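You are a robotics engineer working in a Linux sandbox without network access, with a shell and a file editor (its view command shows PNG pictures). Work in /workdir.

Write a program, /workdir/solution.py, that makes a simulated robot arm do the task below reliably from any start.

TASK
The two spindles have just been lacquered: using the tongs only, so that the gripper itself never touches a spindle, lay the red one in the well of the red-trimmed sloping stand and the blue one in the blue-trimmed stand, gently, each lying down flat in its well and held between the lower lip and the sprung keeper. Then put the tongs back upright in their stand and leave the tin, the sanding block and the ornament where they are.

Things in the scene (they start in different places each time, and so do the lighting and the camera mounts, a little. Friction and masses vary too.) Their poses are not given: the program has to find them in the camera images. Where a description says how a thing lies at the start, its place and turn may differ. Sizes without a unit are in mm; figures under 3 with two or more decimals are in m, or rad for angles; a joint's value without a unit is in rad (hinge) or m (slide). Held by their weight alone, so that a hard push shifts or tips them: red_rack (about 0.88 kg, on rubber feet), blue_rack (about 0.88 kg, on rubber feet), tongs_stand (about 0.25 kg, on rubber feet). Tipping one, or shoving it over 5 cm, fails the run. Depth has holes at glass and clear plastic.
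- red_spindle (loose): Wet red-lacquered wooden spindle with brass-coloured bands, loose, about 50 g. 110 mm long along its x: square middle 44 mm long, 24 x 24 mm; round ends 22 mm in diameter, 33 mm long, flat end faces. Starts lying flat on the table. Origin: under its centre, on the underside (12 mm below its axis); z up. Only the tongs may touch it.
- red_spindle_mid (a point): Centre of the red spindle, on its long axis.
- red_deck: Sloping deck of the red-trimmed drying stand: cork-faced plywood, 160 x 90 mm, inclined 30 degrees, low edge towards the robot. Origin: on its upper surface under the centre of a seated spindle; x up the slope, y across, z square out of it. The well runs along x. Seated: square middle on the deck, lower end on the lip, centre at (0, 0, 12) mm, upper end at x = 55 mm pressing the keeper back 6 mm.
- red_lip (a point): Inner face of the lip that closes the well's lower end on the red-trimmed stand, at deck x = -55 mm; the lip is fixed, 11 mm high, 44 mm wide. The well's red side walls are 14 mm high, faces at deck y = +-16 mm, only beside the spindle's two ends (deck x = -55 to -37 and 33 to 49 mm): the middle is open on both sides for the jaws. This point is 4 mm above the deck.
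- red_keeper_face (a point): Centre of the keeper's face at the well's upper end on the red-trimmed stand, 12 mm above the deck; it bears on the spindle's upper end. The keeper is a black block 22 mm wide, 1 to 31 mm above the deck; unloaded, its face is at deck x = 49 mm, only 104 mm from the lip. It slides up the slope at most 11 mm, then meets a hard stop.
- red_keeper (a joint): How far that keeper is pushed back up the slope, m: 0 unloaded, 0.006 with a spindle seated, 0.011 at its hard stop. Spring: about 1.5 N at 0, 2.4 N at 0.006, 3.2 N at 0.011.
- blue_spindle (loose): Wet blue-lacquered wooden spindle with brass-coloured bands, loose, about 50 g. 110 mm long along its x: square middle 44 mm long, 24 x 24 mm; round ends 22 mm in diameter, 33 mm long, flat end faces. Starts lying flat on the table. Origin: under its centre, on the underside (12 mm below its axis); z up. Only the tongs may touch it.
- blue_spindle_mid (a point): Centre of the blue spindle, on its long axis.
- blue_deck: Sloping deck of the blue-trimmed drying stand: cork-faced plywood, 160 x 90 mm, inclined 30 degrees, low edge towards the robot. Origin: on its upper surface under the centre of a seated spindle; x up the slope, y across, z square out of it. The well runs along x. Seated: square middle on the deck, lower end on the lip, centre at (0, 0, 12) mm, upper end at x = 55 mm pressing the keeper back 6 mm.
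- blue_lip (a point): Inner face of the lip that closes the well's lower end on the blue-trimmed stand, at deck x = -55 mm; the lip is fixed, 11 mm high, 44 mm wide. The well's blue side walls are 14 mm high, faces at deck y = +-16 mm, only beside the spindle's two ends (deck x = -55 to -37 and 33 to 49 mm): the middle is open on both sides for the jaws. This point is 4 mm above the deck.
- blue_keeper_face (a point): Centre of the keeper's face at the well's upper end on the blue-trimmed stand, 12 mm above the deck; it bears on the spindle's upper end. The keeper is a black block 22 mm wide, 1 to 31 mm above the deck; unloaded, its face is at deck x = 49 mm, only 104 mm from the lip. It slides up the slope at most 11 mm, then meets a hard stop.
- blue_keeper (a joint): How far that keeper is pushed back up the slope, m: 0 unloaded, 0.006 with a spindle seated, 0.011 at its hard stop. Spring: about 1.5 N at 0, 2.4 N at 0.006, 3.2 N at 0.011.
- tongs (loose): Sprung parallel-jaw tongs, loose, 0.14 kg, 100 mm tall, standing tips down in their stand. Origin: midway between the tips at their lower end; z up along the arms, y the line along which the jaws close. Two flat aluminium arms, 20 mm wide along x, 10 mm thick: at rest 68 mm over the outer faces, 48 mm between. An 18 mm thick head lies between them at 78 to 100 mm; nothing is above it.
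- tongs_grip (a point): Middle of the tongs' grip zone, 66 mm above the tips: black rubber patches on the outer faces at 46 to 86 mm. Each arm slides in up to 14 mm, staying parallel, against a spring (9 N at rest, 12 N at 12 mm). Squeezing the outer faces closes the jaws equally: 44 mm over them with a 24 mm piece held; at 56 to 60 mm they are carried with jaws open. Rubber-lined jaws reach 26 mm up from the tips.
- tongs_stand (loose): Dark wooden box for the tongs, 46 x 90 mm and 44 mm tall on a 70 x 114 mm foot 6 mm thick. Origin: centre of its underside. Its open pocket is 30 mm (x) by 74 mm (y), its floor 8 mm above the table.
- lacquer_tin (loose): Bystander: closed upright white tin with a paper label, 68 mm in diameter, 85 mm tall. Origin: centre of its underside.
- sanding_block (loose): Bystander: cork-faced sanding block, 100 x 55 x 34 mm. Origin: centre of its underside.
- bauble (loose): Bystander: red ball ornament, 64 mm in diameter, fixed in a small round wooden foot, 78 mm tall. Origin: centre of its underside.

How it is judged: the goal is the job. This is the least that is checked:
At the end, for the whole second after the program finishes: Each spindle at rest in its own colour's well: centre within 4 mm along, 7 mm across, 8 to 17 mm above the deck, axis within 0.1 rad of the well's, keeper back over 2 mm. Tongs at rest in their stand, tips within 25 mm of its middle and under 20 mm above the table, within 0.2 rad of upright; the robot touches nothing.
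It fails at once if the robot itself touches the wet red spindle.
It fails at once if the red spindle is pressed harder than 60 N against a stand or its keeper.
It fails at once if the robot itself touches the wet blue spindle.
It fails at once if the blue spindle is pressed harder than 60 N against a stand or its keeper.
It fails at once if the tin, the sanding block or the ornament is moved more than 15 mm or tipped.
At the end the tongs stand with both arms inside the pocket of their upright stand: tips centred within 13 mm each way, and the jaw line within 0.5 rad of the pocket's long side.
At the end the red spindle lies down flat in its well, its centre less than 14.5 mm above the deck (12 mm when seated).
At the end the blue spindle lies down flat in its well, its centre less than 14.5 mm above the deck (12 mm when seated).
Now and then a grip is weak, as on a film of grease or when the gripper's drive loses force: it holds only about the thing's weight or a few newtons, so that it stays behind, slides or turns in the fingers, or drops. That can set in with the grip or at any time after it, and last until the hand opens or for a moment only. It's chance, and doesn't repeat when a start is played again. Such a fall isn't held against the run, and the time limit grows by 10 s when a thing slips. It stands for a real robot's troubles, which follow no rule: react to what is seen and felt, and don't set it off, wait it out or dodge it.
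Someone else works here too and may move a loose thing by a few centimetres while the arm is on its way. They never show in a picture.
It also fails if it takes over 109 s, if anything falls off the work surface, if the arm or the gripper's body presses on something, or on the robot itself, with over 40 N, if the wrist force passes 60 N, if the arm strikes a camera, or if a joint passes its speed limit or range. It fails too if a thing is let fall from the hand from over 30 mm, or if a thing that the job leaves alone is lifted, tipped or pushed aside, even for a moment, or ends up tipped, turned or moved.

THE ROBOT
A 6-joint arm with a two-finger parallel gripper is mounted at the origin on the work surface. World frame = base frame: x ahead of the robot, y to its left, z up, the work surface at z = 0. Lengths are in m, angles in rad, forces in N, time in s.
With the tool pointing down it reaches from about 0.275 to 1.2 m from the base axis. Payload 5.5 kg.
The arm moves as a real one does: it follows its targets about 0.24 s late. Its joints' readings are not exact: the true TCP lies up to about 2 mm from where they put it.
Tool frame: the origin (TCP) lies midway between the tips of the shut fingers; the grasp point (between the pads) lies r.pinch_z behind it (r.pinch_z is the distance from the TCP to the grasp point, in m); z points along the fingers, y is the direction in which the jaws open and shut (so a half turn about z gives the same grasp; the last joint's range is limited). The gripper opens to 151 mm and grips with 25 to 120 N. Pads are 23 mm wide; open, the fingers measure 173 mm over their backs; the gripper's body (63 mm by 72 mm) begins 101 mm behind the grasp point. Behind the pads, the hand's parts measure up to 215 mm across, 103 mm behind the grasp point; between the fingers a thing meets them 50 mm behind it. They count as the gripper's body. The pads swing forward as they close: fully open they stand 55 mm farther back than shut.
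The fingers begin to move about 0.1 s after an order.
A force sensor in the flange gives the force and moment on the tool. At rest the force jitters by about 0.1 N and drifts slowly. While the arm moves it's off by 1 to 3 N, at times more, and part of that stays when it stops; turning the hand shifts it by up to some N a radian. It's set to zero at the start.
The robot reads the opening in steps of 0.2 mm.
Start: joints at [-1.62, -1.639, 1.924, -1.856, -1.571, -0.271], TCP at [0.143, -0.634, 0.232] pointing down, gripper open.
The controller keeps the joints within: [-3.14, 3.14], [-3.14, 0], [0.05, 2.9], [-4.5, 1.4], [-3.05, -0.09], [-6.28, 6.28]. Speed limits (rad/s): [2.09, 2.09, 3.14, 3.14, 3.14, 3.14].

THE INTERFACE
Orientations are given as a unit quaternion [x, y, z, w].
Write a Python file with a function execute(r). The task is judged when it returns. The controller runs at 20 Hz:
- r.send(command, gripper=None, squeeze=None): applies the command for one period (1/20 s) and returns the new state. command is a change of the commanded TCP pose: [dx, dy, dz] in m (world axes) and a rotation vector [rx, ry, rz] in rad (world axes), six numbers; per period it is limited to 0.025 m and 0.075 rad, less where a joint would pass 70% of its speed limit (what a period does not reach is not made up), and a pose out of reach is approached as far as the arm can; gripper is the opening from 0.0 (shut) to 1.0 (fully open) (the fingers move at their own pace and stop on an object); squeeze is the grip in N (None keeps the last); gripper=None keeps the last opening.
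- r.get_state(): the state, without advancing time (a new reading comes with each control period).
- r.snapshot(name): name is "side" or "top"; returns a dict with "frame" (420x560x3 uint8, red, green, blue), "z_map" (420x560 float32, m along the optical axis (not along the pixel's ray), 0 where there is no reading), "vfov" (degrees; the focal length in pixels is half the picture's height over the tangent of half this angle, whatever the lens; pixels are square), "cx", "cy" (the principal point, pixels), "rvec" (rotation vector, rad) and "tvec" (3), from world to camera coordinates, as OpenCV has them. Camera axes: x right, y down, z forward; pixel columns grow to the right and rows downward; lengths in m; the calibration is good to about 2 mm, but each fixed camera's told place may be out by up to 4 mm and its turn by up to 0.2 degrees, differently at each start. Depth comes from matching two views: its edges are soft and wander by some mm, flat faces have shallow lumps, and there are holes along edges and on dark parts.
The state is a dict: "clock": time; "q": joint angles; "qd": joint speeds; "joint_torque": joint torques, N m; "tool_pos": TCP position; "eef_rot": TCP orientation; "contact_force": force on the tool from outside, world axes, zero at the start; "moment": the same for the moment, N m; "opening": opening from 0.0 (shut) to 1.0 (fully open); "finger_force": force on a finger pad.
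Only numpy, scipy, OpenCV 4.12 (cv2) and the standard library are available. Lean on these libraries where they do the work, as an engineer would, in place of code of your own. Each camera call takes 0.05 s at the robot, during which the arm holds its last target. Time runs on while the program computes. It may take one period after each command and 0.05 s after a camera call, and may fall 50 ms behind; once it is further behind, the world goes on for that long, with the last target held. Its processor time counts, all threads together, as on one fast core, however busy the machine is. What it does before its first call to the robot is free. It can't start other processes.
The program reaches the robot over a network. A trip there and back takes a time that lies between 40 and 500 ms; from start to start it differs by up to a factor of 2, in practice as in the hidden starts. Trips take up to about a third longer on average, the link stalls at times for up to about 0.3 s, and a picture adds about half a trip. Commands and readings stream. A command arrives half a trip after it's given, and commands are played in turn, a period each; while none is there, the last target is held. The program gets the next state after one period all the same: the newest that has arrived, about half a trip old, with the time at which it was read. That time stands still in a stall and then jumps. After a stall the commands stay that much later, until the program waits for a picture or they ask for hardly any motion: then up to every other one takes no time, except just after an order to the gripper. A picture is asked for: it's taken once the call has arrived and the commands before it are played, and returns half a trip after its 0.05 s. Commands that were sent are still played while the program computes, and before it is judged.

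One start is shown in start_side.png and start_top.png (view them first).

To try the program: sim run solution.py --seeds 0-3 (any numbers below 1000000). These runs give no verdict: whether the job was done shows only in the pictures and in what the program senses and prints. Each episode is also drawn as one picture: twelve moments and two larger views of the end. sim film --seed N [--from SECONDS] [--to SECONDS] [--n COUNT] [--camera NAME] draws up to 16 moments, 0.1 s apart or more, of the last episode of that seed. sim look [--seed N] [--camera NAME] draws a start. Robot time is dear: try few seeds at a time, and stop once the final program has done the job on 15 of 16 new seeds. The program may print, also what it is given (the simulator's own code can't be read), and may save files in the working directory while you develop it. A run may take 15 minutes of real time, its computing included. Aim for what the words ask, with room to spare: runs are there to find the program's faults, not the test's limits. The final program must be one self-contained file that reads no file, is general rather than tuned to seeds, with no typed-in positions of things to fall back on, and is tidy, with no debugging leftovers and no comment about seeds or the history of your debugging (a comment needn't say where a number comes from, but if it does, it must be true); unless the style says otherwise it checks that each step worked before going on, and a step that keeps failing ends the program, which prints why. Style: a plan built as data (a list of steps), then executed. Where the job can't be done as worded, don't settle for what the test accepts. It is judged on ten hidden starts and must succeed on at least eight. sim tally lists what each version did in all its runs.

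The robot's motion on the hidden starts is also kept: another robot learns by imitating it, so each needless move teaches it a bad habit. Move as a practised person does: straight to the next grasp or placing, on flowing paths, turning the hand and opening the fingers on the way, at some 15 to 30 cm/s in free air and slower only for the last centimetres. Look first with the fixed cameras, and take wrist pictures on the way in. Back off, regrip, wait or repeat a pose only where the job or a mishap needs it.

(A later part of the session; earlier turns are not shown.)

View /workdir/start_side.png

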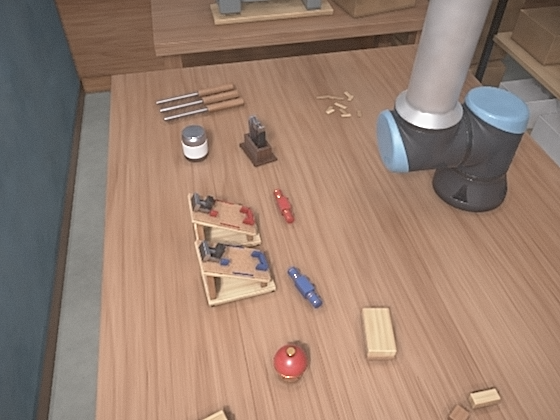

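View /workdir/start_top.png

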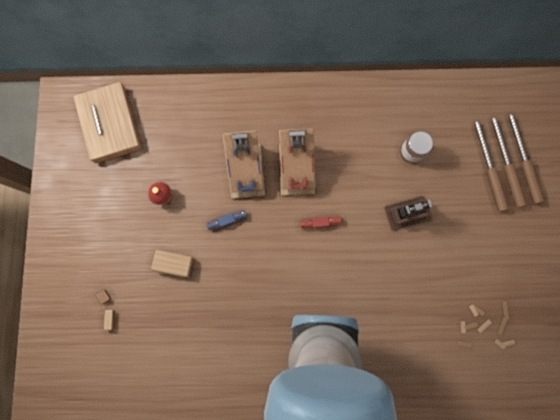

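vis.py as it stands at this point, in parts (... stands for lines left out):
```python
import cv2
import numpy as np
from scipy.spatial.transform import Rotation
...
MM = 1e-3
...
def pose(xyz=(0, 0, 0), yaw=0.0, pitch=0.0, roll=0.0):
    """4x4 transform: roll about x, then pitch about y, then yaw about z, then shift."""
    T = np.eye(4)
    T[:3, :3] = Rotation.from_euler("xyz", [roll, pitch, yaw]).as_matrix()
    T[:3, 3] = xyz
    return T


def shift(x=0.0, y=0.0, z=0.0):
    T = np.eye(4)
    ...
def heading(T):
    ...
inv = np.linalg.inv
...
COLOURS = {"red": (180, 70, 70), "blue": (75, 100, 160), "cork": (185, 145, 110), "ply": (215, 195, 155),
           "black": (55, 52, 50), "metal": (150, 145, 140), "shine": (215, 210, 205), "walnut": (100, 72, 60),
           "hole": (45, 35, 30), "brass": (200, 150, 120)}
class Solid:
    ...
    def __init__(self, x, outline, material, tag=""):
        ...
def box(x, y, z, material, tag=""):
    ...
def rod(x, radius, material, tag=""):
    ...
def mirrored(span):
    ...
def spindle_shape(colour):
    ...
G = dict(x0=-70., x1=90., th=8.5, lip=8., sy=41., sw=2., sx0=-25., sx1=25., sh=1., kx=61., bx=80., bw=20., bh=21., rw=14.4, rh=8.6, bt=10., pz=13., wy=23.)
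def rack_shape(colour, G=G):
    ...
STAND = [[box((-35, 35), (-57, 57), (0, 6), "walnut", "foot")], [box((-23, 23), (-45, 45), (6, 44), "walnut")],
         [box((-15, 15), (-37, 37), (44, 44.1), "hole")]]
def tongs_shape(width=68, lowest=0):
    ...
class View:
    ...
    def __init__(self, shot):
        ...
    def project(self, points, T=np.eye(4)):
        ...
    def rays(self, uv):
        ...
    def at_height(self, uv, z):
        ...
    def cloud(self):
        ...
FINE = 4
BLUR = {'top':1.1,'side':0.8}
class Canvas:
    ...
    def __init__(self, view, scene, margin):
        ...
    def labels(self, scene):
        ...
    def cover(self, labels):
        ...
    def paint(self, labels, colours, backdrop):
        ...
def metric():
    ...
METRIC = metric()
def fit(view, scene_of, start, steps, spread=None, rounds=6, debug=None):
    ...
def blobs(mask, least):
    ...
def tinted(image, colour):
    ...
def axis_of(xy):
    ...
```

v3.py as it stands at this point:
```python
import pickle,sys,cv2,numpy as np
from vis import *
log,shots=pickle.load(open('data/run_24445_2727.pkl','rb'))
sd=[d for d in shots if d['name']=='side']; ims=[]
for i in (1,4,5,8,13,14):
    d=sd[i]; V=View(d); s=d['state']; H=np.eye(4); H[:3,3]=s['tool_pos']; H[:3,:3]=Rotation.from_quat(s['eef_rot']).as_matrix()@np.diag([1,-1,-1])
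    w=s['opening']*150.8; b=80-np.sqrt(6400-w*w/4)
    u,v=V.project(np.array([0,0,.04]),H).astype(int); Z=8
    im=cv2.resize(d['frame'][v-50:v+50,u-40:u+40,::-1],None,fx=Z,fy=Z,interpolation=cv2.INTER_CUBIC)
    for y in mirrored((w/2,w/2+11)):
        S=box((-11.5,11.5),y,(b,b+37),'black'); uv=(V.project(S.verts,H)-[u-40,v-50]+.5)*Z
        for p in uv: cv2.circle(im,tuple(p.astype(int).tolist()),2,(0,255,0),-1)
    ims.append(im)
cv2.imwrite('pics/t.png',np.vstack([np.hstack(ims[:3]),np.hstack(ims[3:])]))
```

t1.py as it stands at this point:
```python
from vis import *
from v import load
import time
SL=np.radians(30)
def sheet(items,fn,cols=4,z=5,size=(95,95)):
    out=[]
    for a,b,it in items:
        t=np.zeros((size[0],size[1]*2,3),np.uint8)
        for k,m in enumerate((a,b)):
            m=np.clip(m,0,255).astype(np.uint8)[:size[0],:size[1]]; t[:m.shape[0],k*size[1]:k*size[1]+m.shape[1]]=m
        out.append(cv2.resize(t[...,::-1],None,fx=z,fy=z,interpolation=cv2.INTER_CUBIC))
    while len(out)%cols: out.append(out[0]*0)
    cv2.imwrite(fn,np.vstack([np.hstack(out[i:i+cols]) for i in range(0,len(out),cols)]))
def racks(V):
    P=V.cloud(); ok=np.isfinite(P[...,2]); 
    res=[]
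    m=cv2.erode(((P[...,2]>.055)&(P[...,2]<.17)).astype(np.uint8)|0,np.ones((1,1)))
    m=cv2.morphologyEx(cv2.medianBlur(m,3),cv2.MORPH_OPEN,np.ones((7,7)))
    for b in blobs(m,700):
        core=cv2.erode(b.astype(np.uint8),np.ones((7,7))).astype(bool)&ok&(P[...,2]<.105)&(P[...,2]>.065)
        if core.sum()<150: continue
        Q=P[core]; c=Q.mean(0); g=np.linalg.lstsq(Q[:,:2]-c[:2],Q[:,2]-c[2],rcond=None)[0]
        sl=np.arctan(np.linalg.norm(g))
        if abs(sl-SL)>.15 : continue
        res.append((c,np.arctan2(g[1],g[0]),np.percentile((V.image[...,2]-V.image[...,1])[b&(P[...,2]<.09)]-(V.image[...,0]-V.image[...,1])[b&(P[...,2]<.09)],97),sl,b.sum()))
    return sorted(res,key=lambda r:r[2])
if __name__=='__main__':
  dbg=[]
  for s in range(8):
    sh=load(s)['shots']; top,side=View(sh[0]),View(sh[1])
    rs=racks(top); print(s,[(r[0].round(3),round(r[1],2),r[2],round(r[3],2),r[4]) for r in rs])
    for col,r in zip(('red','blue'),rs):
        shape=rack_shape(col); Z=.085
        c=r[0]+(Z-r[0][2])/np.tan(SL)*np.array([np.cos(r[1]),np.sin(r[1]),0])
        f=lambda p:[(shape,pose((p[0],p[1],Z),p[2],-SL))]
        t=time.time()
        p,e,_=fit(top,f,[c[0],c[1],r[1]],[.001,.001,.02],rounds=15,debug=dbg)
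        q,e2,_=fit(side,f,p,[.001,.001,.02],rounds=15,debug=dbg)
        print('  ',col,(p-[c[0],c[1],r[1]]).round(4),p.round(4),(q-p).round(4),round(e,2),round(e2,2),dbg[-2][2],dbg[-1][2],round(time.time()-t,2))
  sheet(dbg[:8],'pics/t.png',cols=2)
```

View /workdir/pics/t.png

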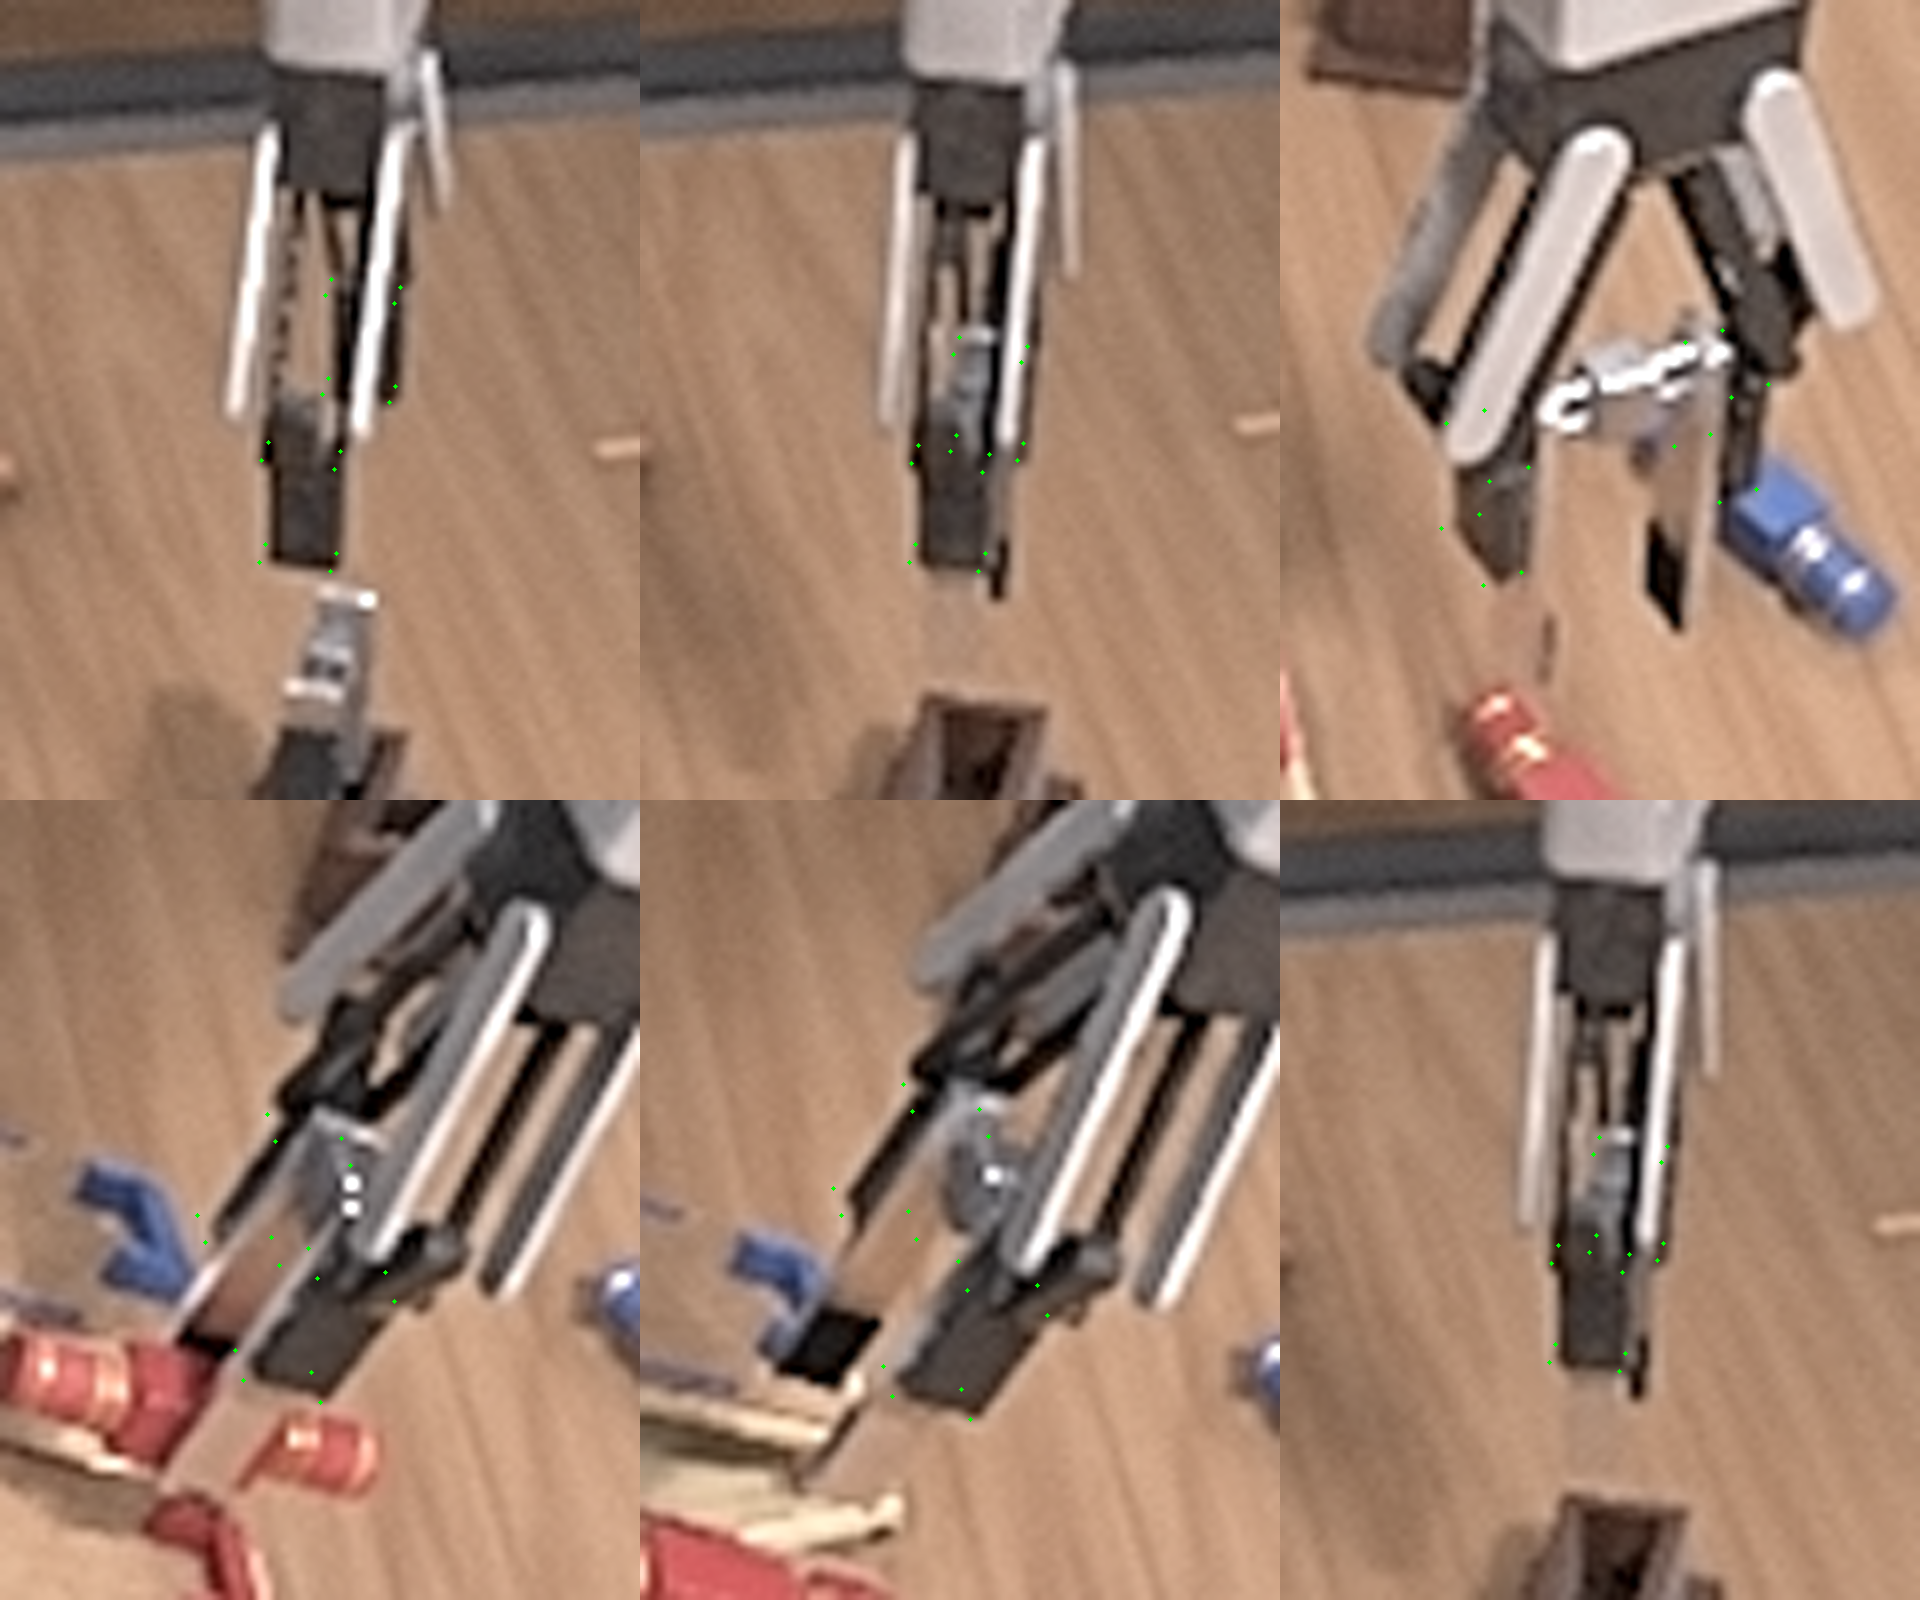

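```bash
cd /workdir; cat > part1.py <<'E'
"""Lay two wet spindles in their drying stands with the tongs, then put the tongs back.

Things are found by drawing their known shapes and fitting the drawing to the colour pictures. The side camera is
lined up with the robot by fitting the hand itself. The keeper and the deck are found by touch. The job is a list of
steps (see make_plan); after a mishap the list is made anew from what is left to do.

Shapes are given in mm, everything else in m, rad, N and s. The "hand" frame is the tool frame turned over, so that
its z points from the fingertips to the wrist, like the z of the tongs.
"""
from collections import Counter, namedtuple
from functools import lru_cache
from itertools import product

import cv2
import numpy as np
from numpy.linalg import inv, norm
from scipy.spatial.transform import Rotation

cv2.setNumThreads(1)

MM = 1e-3
PERIOD = 0.05
SLOPE = np.radians(30)
DECK_HEIGHT = 0.075         # of a deck's origin above the table, measured with the two cameras
POCKET_FLOOR, POCKET_RIM = 0.008, 0.044
GRIP_ZONE = 0.066           # above the tips of the tongs
RADIUS = 0.012              # of a spindle's square middle
TIP_GAP = 0.004             # left under the tips when a spindle is picked up
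KEEPER_TOUCH = -0.006       # deck x of a spindle's centre when its end meets the unloaded keeper
FULL_WIDTH, FINGER_LINK, FLANGE_LEVER = 0.151, 0.080, 0.36
WIDE, SNUG, CARRY, PINCH = 0.098, 0.064, 0.059, 0.035   # openings: clear of the tongs, on them, jaws open, jaws shut
SQUEEZE = 40
TRIES = 4


class Mishap(Exception):
    """A step did not work; the plan is made anew."""


class GiveUp(Exception):
    """The job cannot be finished."""


# ------------------------------------------------------------------------------------------------------ poses

def pose(xyz=(0, 0, 0), yaw=0.0, pitch=0.0, roll=0.0):
    """4x4 transform: roll about x, then pitch about y, then yaw about z, then shift."""
    T = shift(*xyz)
    T[:3, :3] = Rotation.from_euler("ZYX", [yaw, pitch, roll]).as_matrix()
    return T


def shift(x=0.0, y=0.0, z=0.0):
    T = np.eye(4)
    T[:3, 3] = x, y, z
    return T


def coords(T):
    """x, y, z, yaw, pitch and roll of a transform."""
    return np.r_[T[:3, 3], Rotation.from_matrix(T[:3, :3]).as_euler("ZYX")]


def wrap(angle):
    return (angle + np.pi) % (2 * np.pi) - np.pi


def local(T, point):
    return (point - T[:3, 3]) @ T[:3, :3]


def on_table(p, z=0.0):
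    return pose((p[0], p[1], z), p[2])


def deck_pose(p):
    return pose((p[0], p[1], DECK_HEIGHT), p[2], -SLOPE)


def pad_swing(width):
    """How far the pads stand behind their shut position at this opening."""
    return FINGER_LINK - np.sqrt(FINGER_LINK ** 2 - min(width / 2, 0.076) ** 2)


HALF_TURN = pose(yaw=np.pi)
TURN_OVER = np.diag([1.0, -1.0, -1.0])

# ----------------------------------------------------------------------------------------------------- shapes
# A shape is a list of convex solids. A scene is a list of (shape, pose), drawn in that order. Sizes that the task
# does not give were measured in the camera pictures.

WOOD = np.array([175, 133, 105], np.float32)
PAINTS = {"red": (185, 75, 75), "blue": (80, 105, 165), "cork": (190, 150, 115), "ply": (215, 195, 155),
          "black": (55, 50, 47), "lining": (25, 20, 18), "metal": (160, 155, 150), "mirror": (180, 145, 120),
          "walnut": (100, 72, 60), "hole": (45, 35, 30), "white": (200, 190, 185)}


class Solid:
    """Convex prism along x over a (y, z) outline. Like faces of solids with one paint and tag share a colour."""

    def __init__(self, x, outline, paint, tag=""):
        n = len(outline)
        self.verts = np.array([(end, y, z) for end in x for y, z in outline], float) * MM
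        self.faces = [np.arange(n), np.arange(n, 2 * n)]
        self.faces += [np.array([i, (i + 1) % n, (i + 1) % n + n, i + n]) for i in range(n)]
        self.centre = self.verts.mean(0)
        mids = np.array([self.verts[face].mean(0) for face in self.faces])
        self.normals = mids - self.centre
        self.offsets = (mids * self.normals).sum(1)
        self.keys = [(paint, tag, n, i) for i in range(n + 2)]


def box(x, y, z, paint, tag=""):
    (y0, y1), (z0, z1) = sorted(y), z
    return Solid(sorted(x), [(y0, z0), (y1, z0), (y1, z1), (y0, z1)], paint, tag)


def span(side, near, far):
    return side * near, side * far


@lru_cache(None)
def spindle_shape(colour):
    turn = np.arange(10) * np.pi / 5
    ends = [Solid(sorted(span(s, 22, 55)), 11.3 * np.c_[np.cos(turn), np.sin(turn)], colour, "end") for s in (-1, 1)]
    return ends + [box((-22, 22), (-12, 12), (-12, 12), colour, "middle")]


@lru_cache(None)
def rack_shapes(colour, near, pushed):
    """The shapes of a drying stand that lie behind a seated spindle, and those that lie before it."""
    def walls(side):
        return [box(x, span(side, 16, 22), (0, 14), colour) for x in ((-55, -37), (33, 49))]

    face = 55 if pushed else 49
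    marks = [box((-25, 25), span(s, 38, 44), (0, 1), colour, "strip") for s in (-1, 1)]
    keeper = [box((face, face + 12), (-11, 11), (1, 31), "black"), box((80, 90), (-20, 20), (0, 20), "metal"),
              box((face + 12, 80), (-3, 3), (10, 16), "metal", "pin")]
    keeper += [box((49, 80), span(s, 11.5, 17.5), (0, 9), "metal", "rail") for s in (-1, 1)]
    behind = [[box((-70, 90), (-45, 45), (-9, -0.1), "ply")], [box((-70, 90), (-45, 45), (-0.1, 0), "cork")],
              marks + [box((49, 80), (-12, 12), (0, 0.5), "black", "bed")],
              [box((-64, -55), (-22, 22), (0, 11), colour)], walls(-near)]
    return behind, [walls(near) + keeper]


STAND_SHAPES = [[box((-35, 35), (-57, 57), (0, 6), "walnut", "foot")], [box((-23, 23), (-45, 45), (6, 44), "walnut")],
                [box((-15, 15), (-37, 37), (44, 44.1), "hole")]]


@lru_cache(None)
def tongs_shapes(width, near, stowed):
    """The shapes of the tongs' far arm and head, and those of their near arm; when stowed, only above the rim."""
    half, low, paint = width / 2, 36 * stowed, "metal" if stowed else "mirror"

    def arm(side):
        inner = [[box((-3, 3), span(side, 8, half - 8), (85, 97), "metal", "rod")]]
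        if not stowed:
            inner.append([box((-10, 10), span(side, half - 10, half - 8), (0, 26), "lining")])
        return inner + [[box((-10, 10), span(side, half - 8, half - 1.5), (low, 100), paint, side == near)],
                        [box((-10, 10), span(side, half - 1.5, half), (46, 86), "black", "patch")]]

    return arm(-near)[::-1] + [[box((-9, 9), (-8, 8), (78, 100), "metal", "head")]], arm(near)


HG = dict(lx=21., lt=2., y0=22., z0=125., y1=28., z1=48., lw=8., ky=28., kz0=38., kz1=56., kx=10., ft=10.)
@lru_cache(None)
def hand_shapes(width, near, front):
    """The shapes of the hand that lie behind what it holds, and those that lie before it."""
    half, back = width / 2, pad_swing(width * MM) / MM
    g = HG

    def finger(side):
        return [box((-11.5, 11.5), span(side, half, half + g['ft']), (back, back + g['kz0']), "black", "finger"),
                box((-g['kx'], g['kx']), span(side, half + 3, half + g['ky']), (back + g['kz0'], back + g['kz1']), "black", "knuckle")]

    def link(face, side):
        a, b = np.array([side * g['y0'], g['z0']]), np.array([side * (half + g['y1']), back + g['z1']])
        across = g['lw'] * np.array([b[1] - a[1], a[0] - b[0]]) / norm(b - a)
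        return Solid(sorted(span(face, g['lx'] - g['lt'], g['lx'] + g['lt'])), [a - across, b - across, b + across, a + across], "white", (face, side))

    return [[link(-front, s) for s in (-1, 1)], finger(-near)], [finger(near), [link(front, s) for s in (-1, 1)]]


def placed(shapes, T):
    return [(shape, T) for shape in shapes]


def side_of(T, eye, axis=1):
    return 1 if local(T, eye)[axis] > 0 else -1


def rack_scene(eye, colour, deck, spindle=None):
    behind, before = rack_shapes(colour, side_of(deck, eye), spindle is not None)
    return placed(behind, deck) + ([] if spindle is None else [(spindle_shape(colour), spindle)]) + placed(before, deck)


def tongs_scene(eye, T, width=0.068, between=(), stowed=False):
    behind, before = tongs_shapes(round(width / MM), side_of(T, eye), stowed)
    return placed(behind, T) + list(between) + placed(before, T)


def hand_scene(eye, hand, width, between=()):
    behind, before = hand_shapes(round(width / MM), side_of(hand, eye), side_of(hand, eye, 0))
    return placed(behind, hand) + list(between) + placed(before, hand)


def stand_scene(eye, stand, tongs=None):
    return placed(STAND_SHAPES, stand) + ([] if tongs is None else tongs_scene(eye, tongs, stowed=True))


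# --------------------------------------------------------------------------------------------------- pictures

SMOOTHING = {"top": (0.3, 1.1), "side": (0.85, 0.8)}    # blur given to the picture and to drawings, in pixels
FINE = 4                                                # drawings are made at this multiple of the resolution
SHADE = WOOD / norm(WOOD)
METRIC = np.eye(3, dtype=np.float32) - 0.65 * np.outer(SHADE, SHADE)    # plays down shadows on the wood


class View:
    """One picture with its camera, which is taken to stand `offset` away from its told place."""

    def __init__(self, name, shot, offset=(0, 0, 0)):
        softening, self.blur = SMOOTHING[name]
        self.image = cv2.GaussianBlur(shot["frame"].astype(np.float32), (0, 0), softening)
        self.depth = shot["z_map"]
        self.focal = self.depth.shape[0] / 2 / np.tan(np.radians(shot["vfov"]) / 2)
        self.principal = np.array([shot["cx"], shot["cy"]])
        self.axes = cv2.Rodrigues(np.asarray(shot["rvec"], float))[0]
        self.eye = offset - self.axes.T @ np.ravel(shot["tvec"])

    def project(self, points):
        p = (points - self.eye) @ self.axes.T
        return p[..., :2] / p[..., 2:] * self.focal + self.principal

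    def rays(self, uv):
        xy = (np.asarray(uv) - self.principal) / self.focal
        return np.concatenate([xy, np.ones_like(xy[..., :1])], -1) @ self.axes

    def at_height(self, uv, z):
        rays = self.rays(uv)
        return self.eye + rays * ((z - self.eye[2]) / rays[..., 2:])

    def cloud(self):
        rows, cols = self.depth.shape
        rays = self.rays(np.dstack(np.meshgrid(np.arange(cols), np.arange(rows))))
        return np.where(self.depth[..., None] > 0, self.eye + rays * self.depth[..., None], np.nan)


class Canvas:
    """The window of a view around a scene, in which scenes are drawn for comparison."""

    def __init__(self, view, scene, margin):
        uv = view.project(np.vstack([s.verts @ T[:3, :3].T + T[:3, 3] for shape, T in scene for s in shape]))
        self.view = view
        self.corner = np.maximum(uv.min(0) - margin, 0).astype(int)
        right, bottom = np.maximum(uv.max(0) + margin, 0).astype(int)
        self.window = np.s_[self.corner[1]:bottom, self.corner[0]:right]
        self.image = view.image[self.window]
        self.rows, self.cols = self.image.shape[:2]
        if min(self.rows, self.cols) < 8:
            raise GiveUp("something that must be seen is outside the picture")
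        self.ids = {}

    def labels(self, scene):
        """Finely drawn picture of the faces' numbers; 0 is the backdrop."""
        view, out = self.view, np.zeros((self.rows * FINE, self.cols * FINE), np.uint8)
        scale, origin = 16 * FINE * view.focal, 16 * ((view.principal - self.corner + 0.5) * FINE - 0.5) + 0.5
        for shape, T in scene:
            eye, turn = local(T, view.eye), T[:3, :3].T @ view.axes.T
            for solid in sorted(shape, key=lambda s: s.centre @ (2 * eye - s.centre)):
                p = (solid.verts - eye) @ turn
                uv = (p[:, :2] / p[:, 2:] * scale + origin).astype(np.int32)
                for i in (solid.normals @ eye > solid.offsets).nonzero()[0]:
                    number = self.ids.setdefault(solid.keys[i], len(self.ids) + 1)
                    cv2.fillConvexPoly(out, uv[solid.faces[i]], number, cv2.LINE_8, 4)
        return out

    def cover(self, scene):
        """The share of each pixel that the backdrop and each face take."""
        labels = self.labels(scene).reshape(self.rows, FINE, self.cols, FINE)
        n = len(self.ids) + 1
        first = n * np.arange(self.rows * self.cols).reshape(self.rows, 1, self.cols, 1)
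        count = np.bincount((first + labels).ravel(), minlength=self.rows * self.cols * n)
        return self.blurred(count.reshape(self.rows, self.cols, n)) / FINE ** 2

    def paint(self, scene, backdrop, colours=None):
        labels = self.labels(scene)
        table = np.zeros((256, 4), np.uint8)
        table[0, 3] = 255
        for key, number in self.ids.items():
            table[number, :3] = (colours or {}).get(key, PAINTS[key[0]])
        fine = table.view(np.uint32).take(labels).view(np.uint8).reshape(*labels.shape, 4)
        out = self.blurred(cv2.resize(fine, (self.cols, self.rows), interpolation=cv2.INTER_AREA))
        return out[..., :3] + out[..., 3:] / 255 * backdrop

    def blurred(self, picture):
        return cv2.GaussianBlur(picture.astype(np.float32), (7, 7), self.view.blur)

    def equations(self, scene_of, p, steps):
        """Normal equations for a change of p, in steps. The faces' colours and the backdrop are estimated too."""
        scene = scene_of(p)
        cover = self.cover(scene)
        clear = (cover[..., :1] > 0.97) + np.float32(1e-4)
        sums = cv2.GaussianBlur(np.dstack([self.image * clear, clear]), (0, 0), 2)
        backdrop = sums[..., :3] / sums[..., 3:]
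        near = cover[..., 0] < 0.995
        faces = cover[near][:, 1:]
        usual = np.array([PAINTS[key[0]] for key in self.ids], np.float32)
        rest = self.image[near] - cover[near][:, :1] * backdrop[near] - faces @ usual
        weight = np.ones((len(faces), 1), np.float32)
        for _ in range(2):
            solver = np.linalg.solve(faces.T @ (faces * weight) + 0.3 * np.eye(len(usual)), (faces * weight).T)
            change = solver @ rest
            error = (rest - faces @ change) @ METRIC
            weight = 1 / (1 + (error ** 2).sum(1, keepdims=True) / 14 ** 2)
        self.colours = dict(zip(self.ids, np.clip(usual + change, 0, 255)))
        self.backdrop = backdrop
        slopes = np.stack([(self.paint(scene_of(p + d), backdrop, self.colours)
                            - self.paint(scene_of(p - d), backdrop, self.colours))[near] @ METRIC / 2
                           for d in np.diag(steps)], -1).reshape(len(faces), -1)
        slopes = (slopes - faces @ (solver @ slopes)).reshape(-1, len(p))
        weighted = slopes.T * np.repeat(weight, 3) / 20 ** 2
        return weighted @ slopes, weighted @ error.ravel()


def fit(views, scene_of, start, steps, spread=np.inf, rounds=6):
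    """Gauss-Newton fit of scene_of(eye, p) to the pictures; `spread` says how far p is expected from `start`."""
    p, steps = np.array(start, float), np.asarray(steps, float)
    canvases = [Canvas(view, scene_of(view.eye, p), 8) for view in views]
    pull = (steps / spread) ** 2 + 1e-3
    for _ in range(rounds):
        parts = [c.equations(lambda q: scene_of(c.view.eye, q), p, steps) for c in canvases]
        H, g = (sum(part) for part in zip(*parts))
        move = np.clip(1.2 * np.linalg.solve(H + np.diag(pull), g - pull * (p - start) / steps), -3, 3)
        p += move * steps
        if np.abs(move).max() < 0.25:
            break
    return p


def tint(image, colour):
    """0 on wood, metal and black, up to 1 on lacquer of that colour."""
    r, g, b = cv2.split(image)
    level = (2 * r - 3 * g + b - 30) / 80 if colour == "red" else (b - r) / 40 + 0.3
    if colour == "red":
        level = np.minimum(level, (r - g) / 40)
    return np.clip(level, 0, 1)


def locate(view, scene_of, guess, height, reach, turns, feature=lambda image: image @ METRIC):
    """Search for an upright thing's x, y and yaw near a guess by template matching; also returns the match, 0 to 1."""
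    centre = view.project(np.r_[guess[:2], height])
    area = Canvas(view, scene_of(view.eye, guess), 6 + reach * view.focal / norm(view.eye - np.r_[guess[:2], height]))
    picture, backdrop = feature(area.image), np.median(area.image[::3, ::3], (0, 1))
    found = []
    for turn in turns:
        scene = scene_of(view.eye, guess + np.array([0, 0, turn]))
        canvas = Canvas(view, scene, 3)
        if canvas.rows <= area.rows and canvas.cols <= area.cols:
            scores = cv2.matchTemplate(picture, feature(canvas.paint(scene, backdrop)), cv2.TM_CCOEFF_NORMED)
            _, score, _, where = cv2.minMaxLoc(scores)
            found.append((score, *view.at_height(centre + area.corner + where - canvas.corner, height)[:2], guess[2] + turn))
    score, *p = max(found)
    return np.array(p), score


def blobs(mask, least):
    count, labels, stats, _ = cv2.connectedComponentsWithStats(mask.astype(np.uint8))
    return [labels == i for i in range(1, count) if stats[i, cv2.CC_STAT_AREA] >= least]


def opened(mask, size):
    return cv2.morphologyEx(mask.astype(np.uint8), cv2.MORPH_OPEN, np.ones((size, size)))


def footprint(view, blob, height):
    """x, y and heading of a blob that lies at this height, and its length and width."""
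    xy = view.at_height(np.argwhere(blob)[:, ::-1], height)[:, :2]
    values, vectors = np.linalg.eigh(np.cov(xy.T))
    return np.r_[xy.mean(0), np.arctan2(vectors[1, 1], vectors[0, 1])], *np.sqrt(12 * values[::-1])


def rough_racks(cloud):
    """x, y and yaw of each 30 degree slope of a deck's size."""
    z, found = cloud[..., 2], []
    for blob in blobs(opened(cv2.medianBlur(((z > 0.055) & (z < 0.17)).astype(np.uint8), 3), 7), 700):
        points = cloud[(cv2.erode(blob.astype(np.uint8), np.ones((7, 7))) > 0) & (z > 0.065) & (z < 0.105)]
        if len(points) > 150:
            mean = points.mean(0)
            rise = np.linalg.lstsq(points[:, :2] - mean[:2], points[:, 2] - mean[2], rcond=None)[0]
            if abs(np.arctan(norm(rise)) - SLOPE) < 0.15 and rise @ mean[:2] > 0 and norm(mean[:2]) > 0.35:
                xy = mean[:2] + (DECK_HEIGHT - mean[2]) / np.tan(SLOPE) * rise / norm(rise)
                found.append(np.r_[xy, np.arctan2(rise[1], rise[0])])
    return found


def rough_stand(view, cloud):
    """x, y and yaw of the darkest raised thing of the tongs stand's size, or None."""
    z, found = np.nan_to_num(cloud[..., 2], nan=POCKET_RIM), []
    for blob in blobs(opened(z > 0.02, 3), 300):
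        p, length, width = footprint(view, blob, POCKET_RIM)
        if 0.07 < length < 0.15 and 0.035 < width < 0.09 and 0.06 < z[blob].max() < 0.13:
            found.append((np.median(view.image[blob]), *(p - [0, 0, np.pi / 2])))
    return np.array(min(found)[1:]) if found else None


def rough_spindle(view, cloud, colour):
    """x, y and yaw of a spindle lying on the table, or None."""
    mask = (tint(view.image, colour) > 0.3) & ~(cloud[..., 2] > 0.04)
    found = []
    for blob in blobs(cv2.morphologyEx(mask.astype(np.uint8), cv2.MORPH_CLOSE, np.ones((5, 5))), 100):
        p, length, width = footprint(view, blob, RADIUS)
        if 0.07 < length < 0.15 and width < 0.045 and np.nanmedian(cloud[blob][:, 2]) > -0.02:
            found.append((abs(length - 0.105), *p))
    return np.array(min(found)[1:]) if found else None
E
cat > t4.py <<'E'
import part1
from part1 import *
from t1 import sheet
import pickle,time
log,shots=pickle.load(open('data/run_24445_2727.pkl','rb'))
sd=[d for d in shots if d['name']=='side']
def handpose(s):
    H=np.eye(4); H[:3,3]=s['tool_pos']; H[:3,:3]=Rotation.from_quat(s['eef_rot']).as_matrix()@TURN_OVER; return H
keys=list(HG); G0=dict(HG)
def mk(i,V,free):
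    s=sd[i]['state']; H=handpose(s); w=s['opening']*.151
    def sc(eye,p):
        if free: HG.update(zip(keys,p[5:])); hand_shapes.cache_clear()
        h=shift(*(p[:2]@V.axes[:2]))@H
        T=h@shift(z=.018+pad_swing(w))@pose(pitch=p[3])@shift(z=-.066+p[2]); b=[]
        if i in(8,): b=[(spindle_shape('red'),T@shift(x=p[4],z=.008))]
        return hand_scene(eye,h,w,[] if i in(1,15) else tongs_scene(eye,T,max(w,.044),b))
    return sc
I=(1,4,5,6,8,13,14,15); P={i:np.array([.002,0,0,0,0]) for i in I}
for it in range(5):
    res=[]
    for i in I:
        V=View('side',sd[i]); x=fit([V],mk(i,V,1),np.r_[P[i],[G0[k] for k in keys]],[.001,.001,.001,.02,.001]+[1]*len(keys),np.r_[.003,.003,.002,.03,.003,[3]*len(keys)],rounds=3)
        P[i]=x[:5]; res.append(x[5:])
    G0=dict(zip(keys,np.mean(res,0).round(1).tolist())); print(G0)
HG.update(G0); hand_shapes.cache_clear(); dbg=[]
for i in I:
    V=View('side',sd[i]); sc=mk(i,V,0); t=time.time()
    x=fit([V],sc,np.zeros(5),[.001,.001,.001,.02,.001],np.r_[.005,.005,.005,.1,.005],rounds=12); print(i,(x*1e3).round(1),time.time()-t)
    c=Canvas(V,sc(V.eye,x),8); c.equations(lambda p:sc(V.eye,p),x,[.001]*5); dbg.append((c.image,c.paint(sc(V.eye,x),c.backdrop,c.colours),0))
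sheet(dbg,'pics/t.png',cols=2,z=4,size=(110,100))
E
OMP_NUM_THREADS=1 python3 t4.py
```

View /workdir/pics/t.png

```text
{'lx': 19.8, 'lt': 3.6, 'y0': 23.0, 'z0': 127.9, 'y1': 23.8, 'z1': 53.7, 'lw': 9.7, 'ky': 23.1, 'kz0': 38.4, 'kz1': 56.4, 'kx': 10.7, 'ft': 10.7}
{'lx': 19.4, 'lt': 3.8, 'y0': 22.7, 'z0': 130.7, 'y1': 21.2, 'z1': 57.6, 'lw': 10.9, 'ky': 19.9, 'kz0': 39.3, 'kz1': 56.4, 'kx': 12.4, 'ft': 10.6}
{'lx': 19.5, 'lt': 3.4, 'y0': 21.9, 'z0': 133.1, 'y1': 20.6, 'z1': 59.1, 'lw': 11.1, 'ky': 18.4, 'kz0': 40.3, 'kz1': 56.8, 'kx': 13.3, 'ft': 10.4}
{'lx': 19.6, 'lt': 3.4, 'y0': 21.4, 'z0': 135.3, 'y1': 20.5, 'z1': 59.9, 'lw': 11.0, 'ky': 17.9, 'kz0': 40.5, 'kz1': 57.1, 'kx': 13.4, 'ft': 9.9}
{'lx': 19.5, 'lt': 3.4, 'y0': 21.1, 'z0': 136.9, 'y1': 20.6, 'z1': 60.6, 'lw': 10.9, 'ky': 17.6, 'kz0': 40.8, 'kz1': 57.2, 'kx': 13.4, 'ft': 9.8}
1 [2.6 0.8 0.  0.  0. ] 0.02226567268371582
4 [  2.4   2.   -0.9 -26.4   0. ] 0.05363345146179199
5 [  2.2   0.9   0.1 -24.3   0. ] 0.07282662391662598
6 [  2.6  -0.1  -1.6 -30.1   0. ] 0.06249403953552246
8 [ 3.6  0.7 -1.7 -1.   1.7] 0.1752033233642578
13 [  3.8   0.2  -0.4 -30.1   0. ] 0.10474205017089844
14 [  2.4   2.   -0.7 -29.2   0. ] 0.055351972579956055
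15 [2.3 1.  0.  0.  0. ] 0.02336740493774414
```

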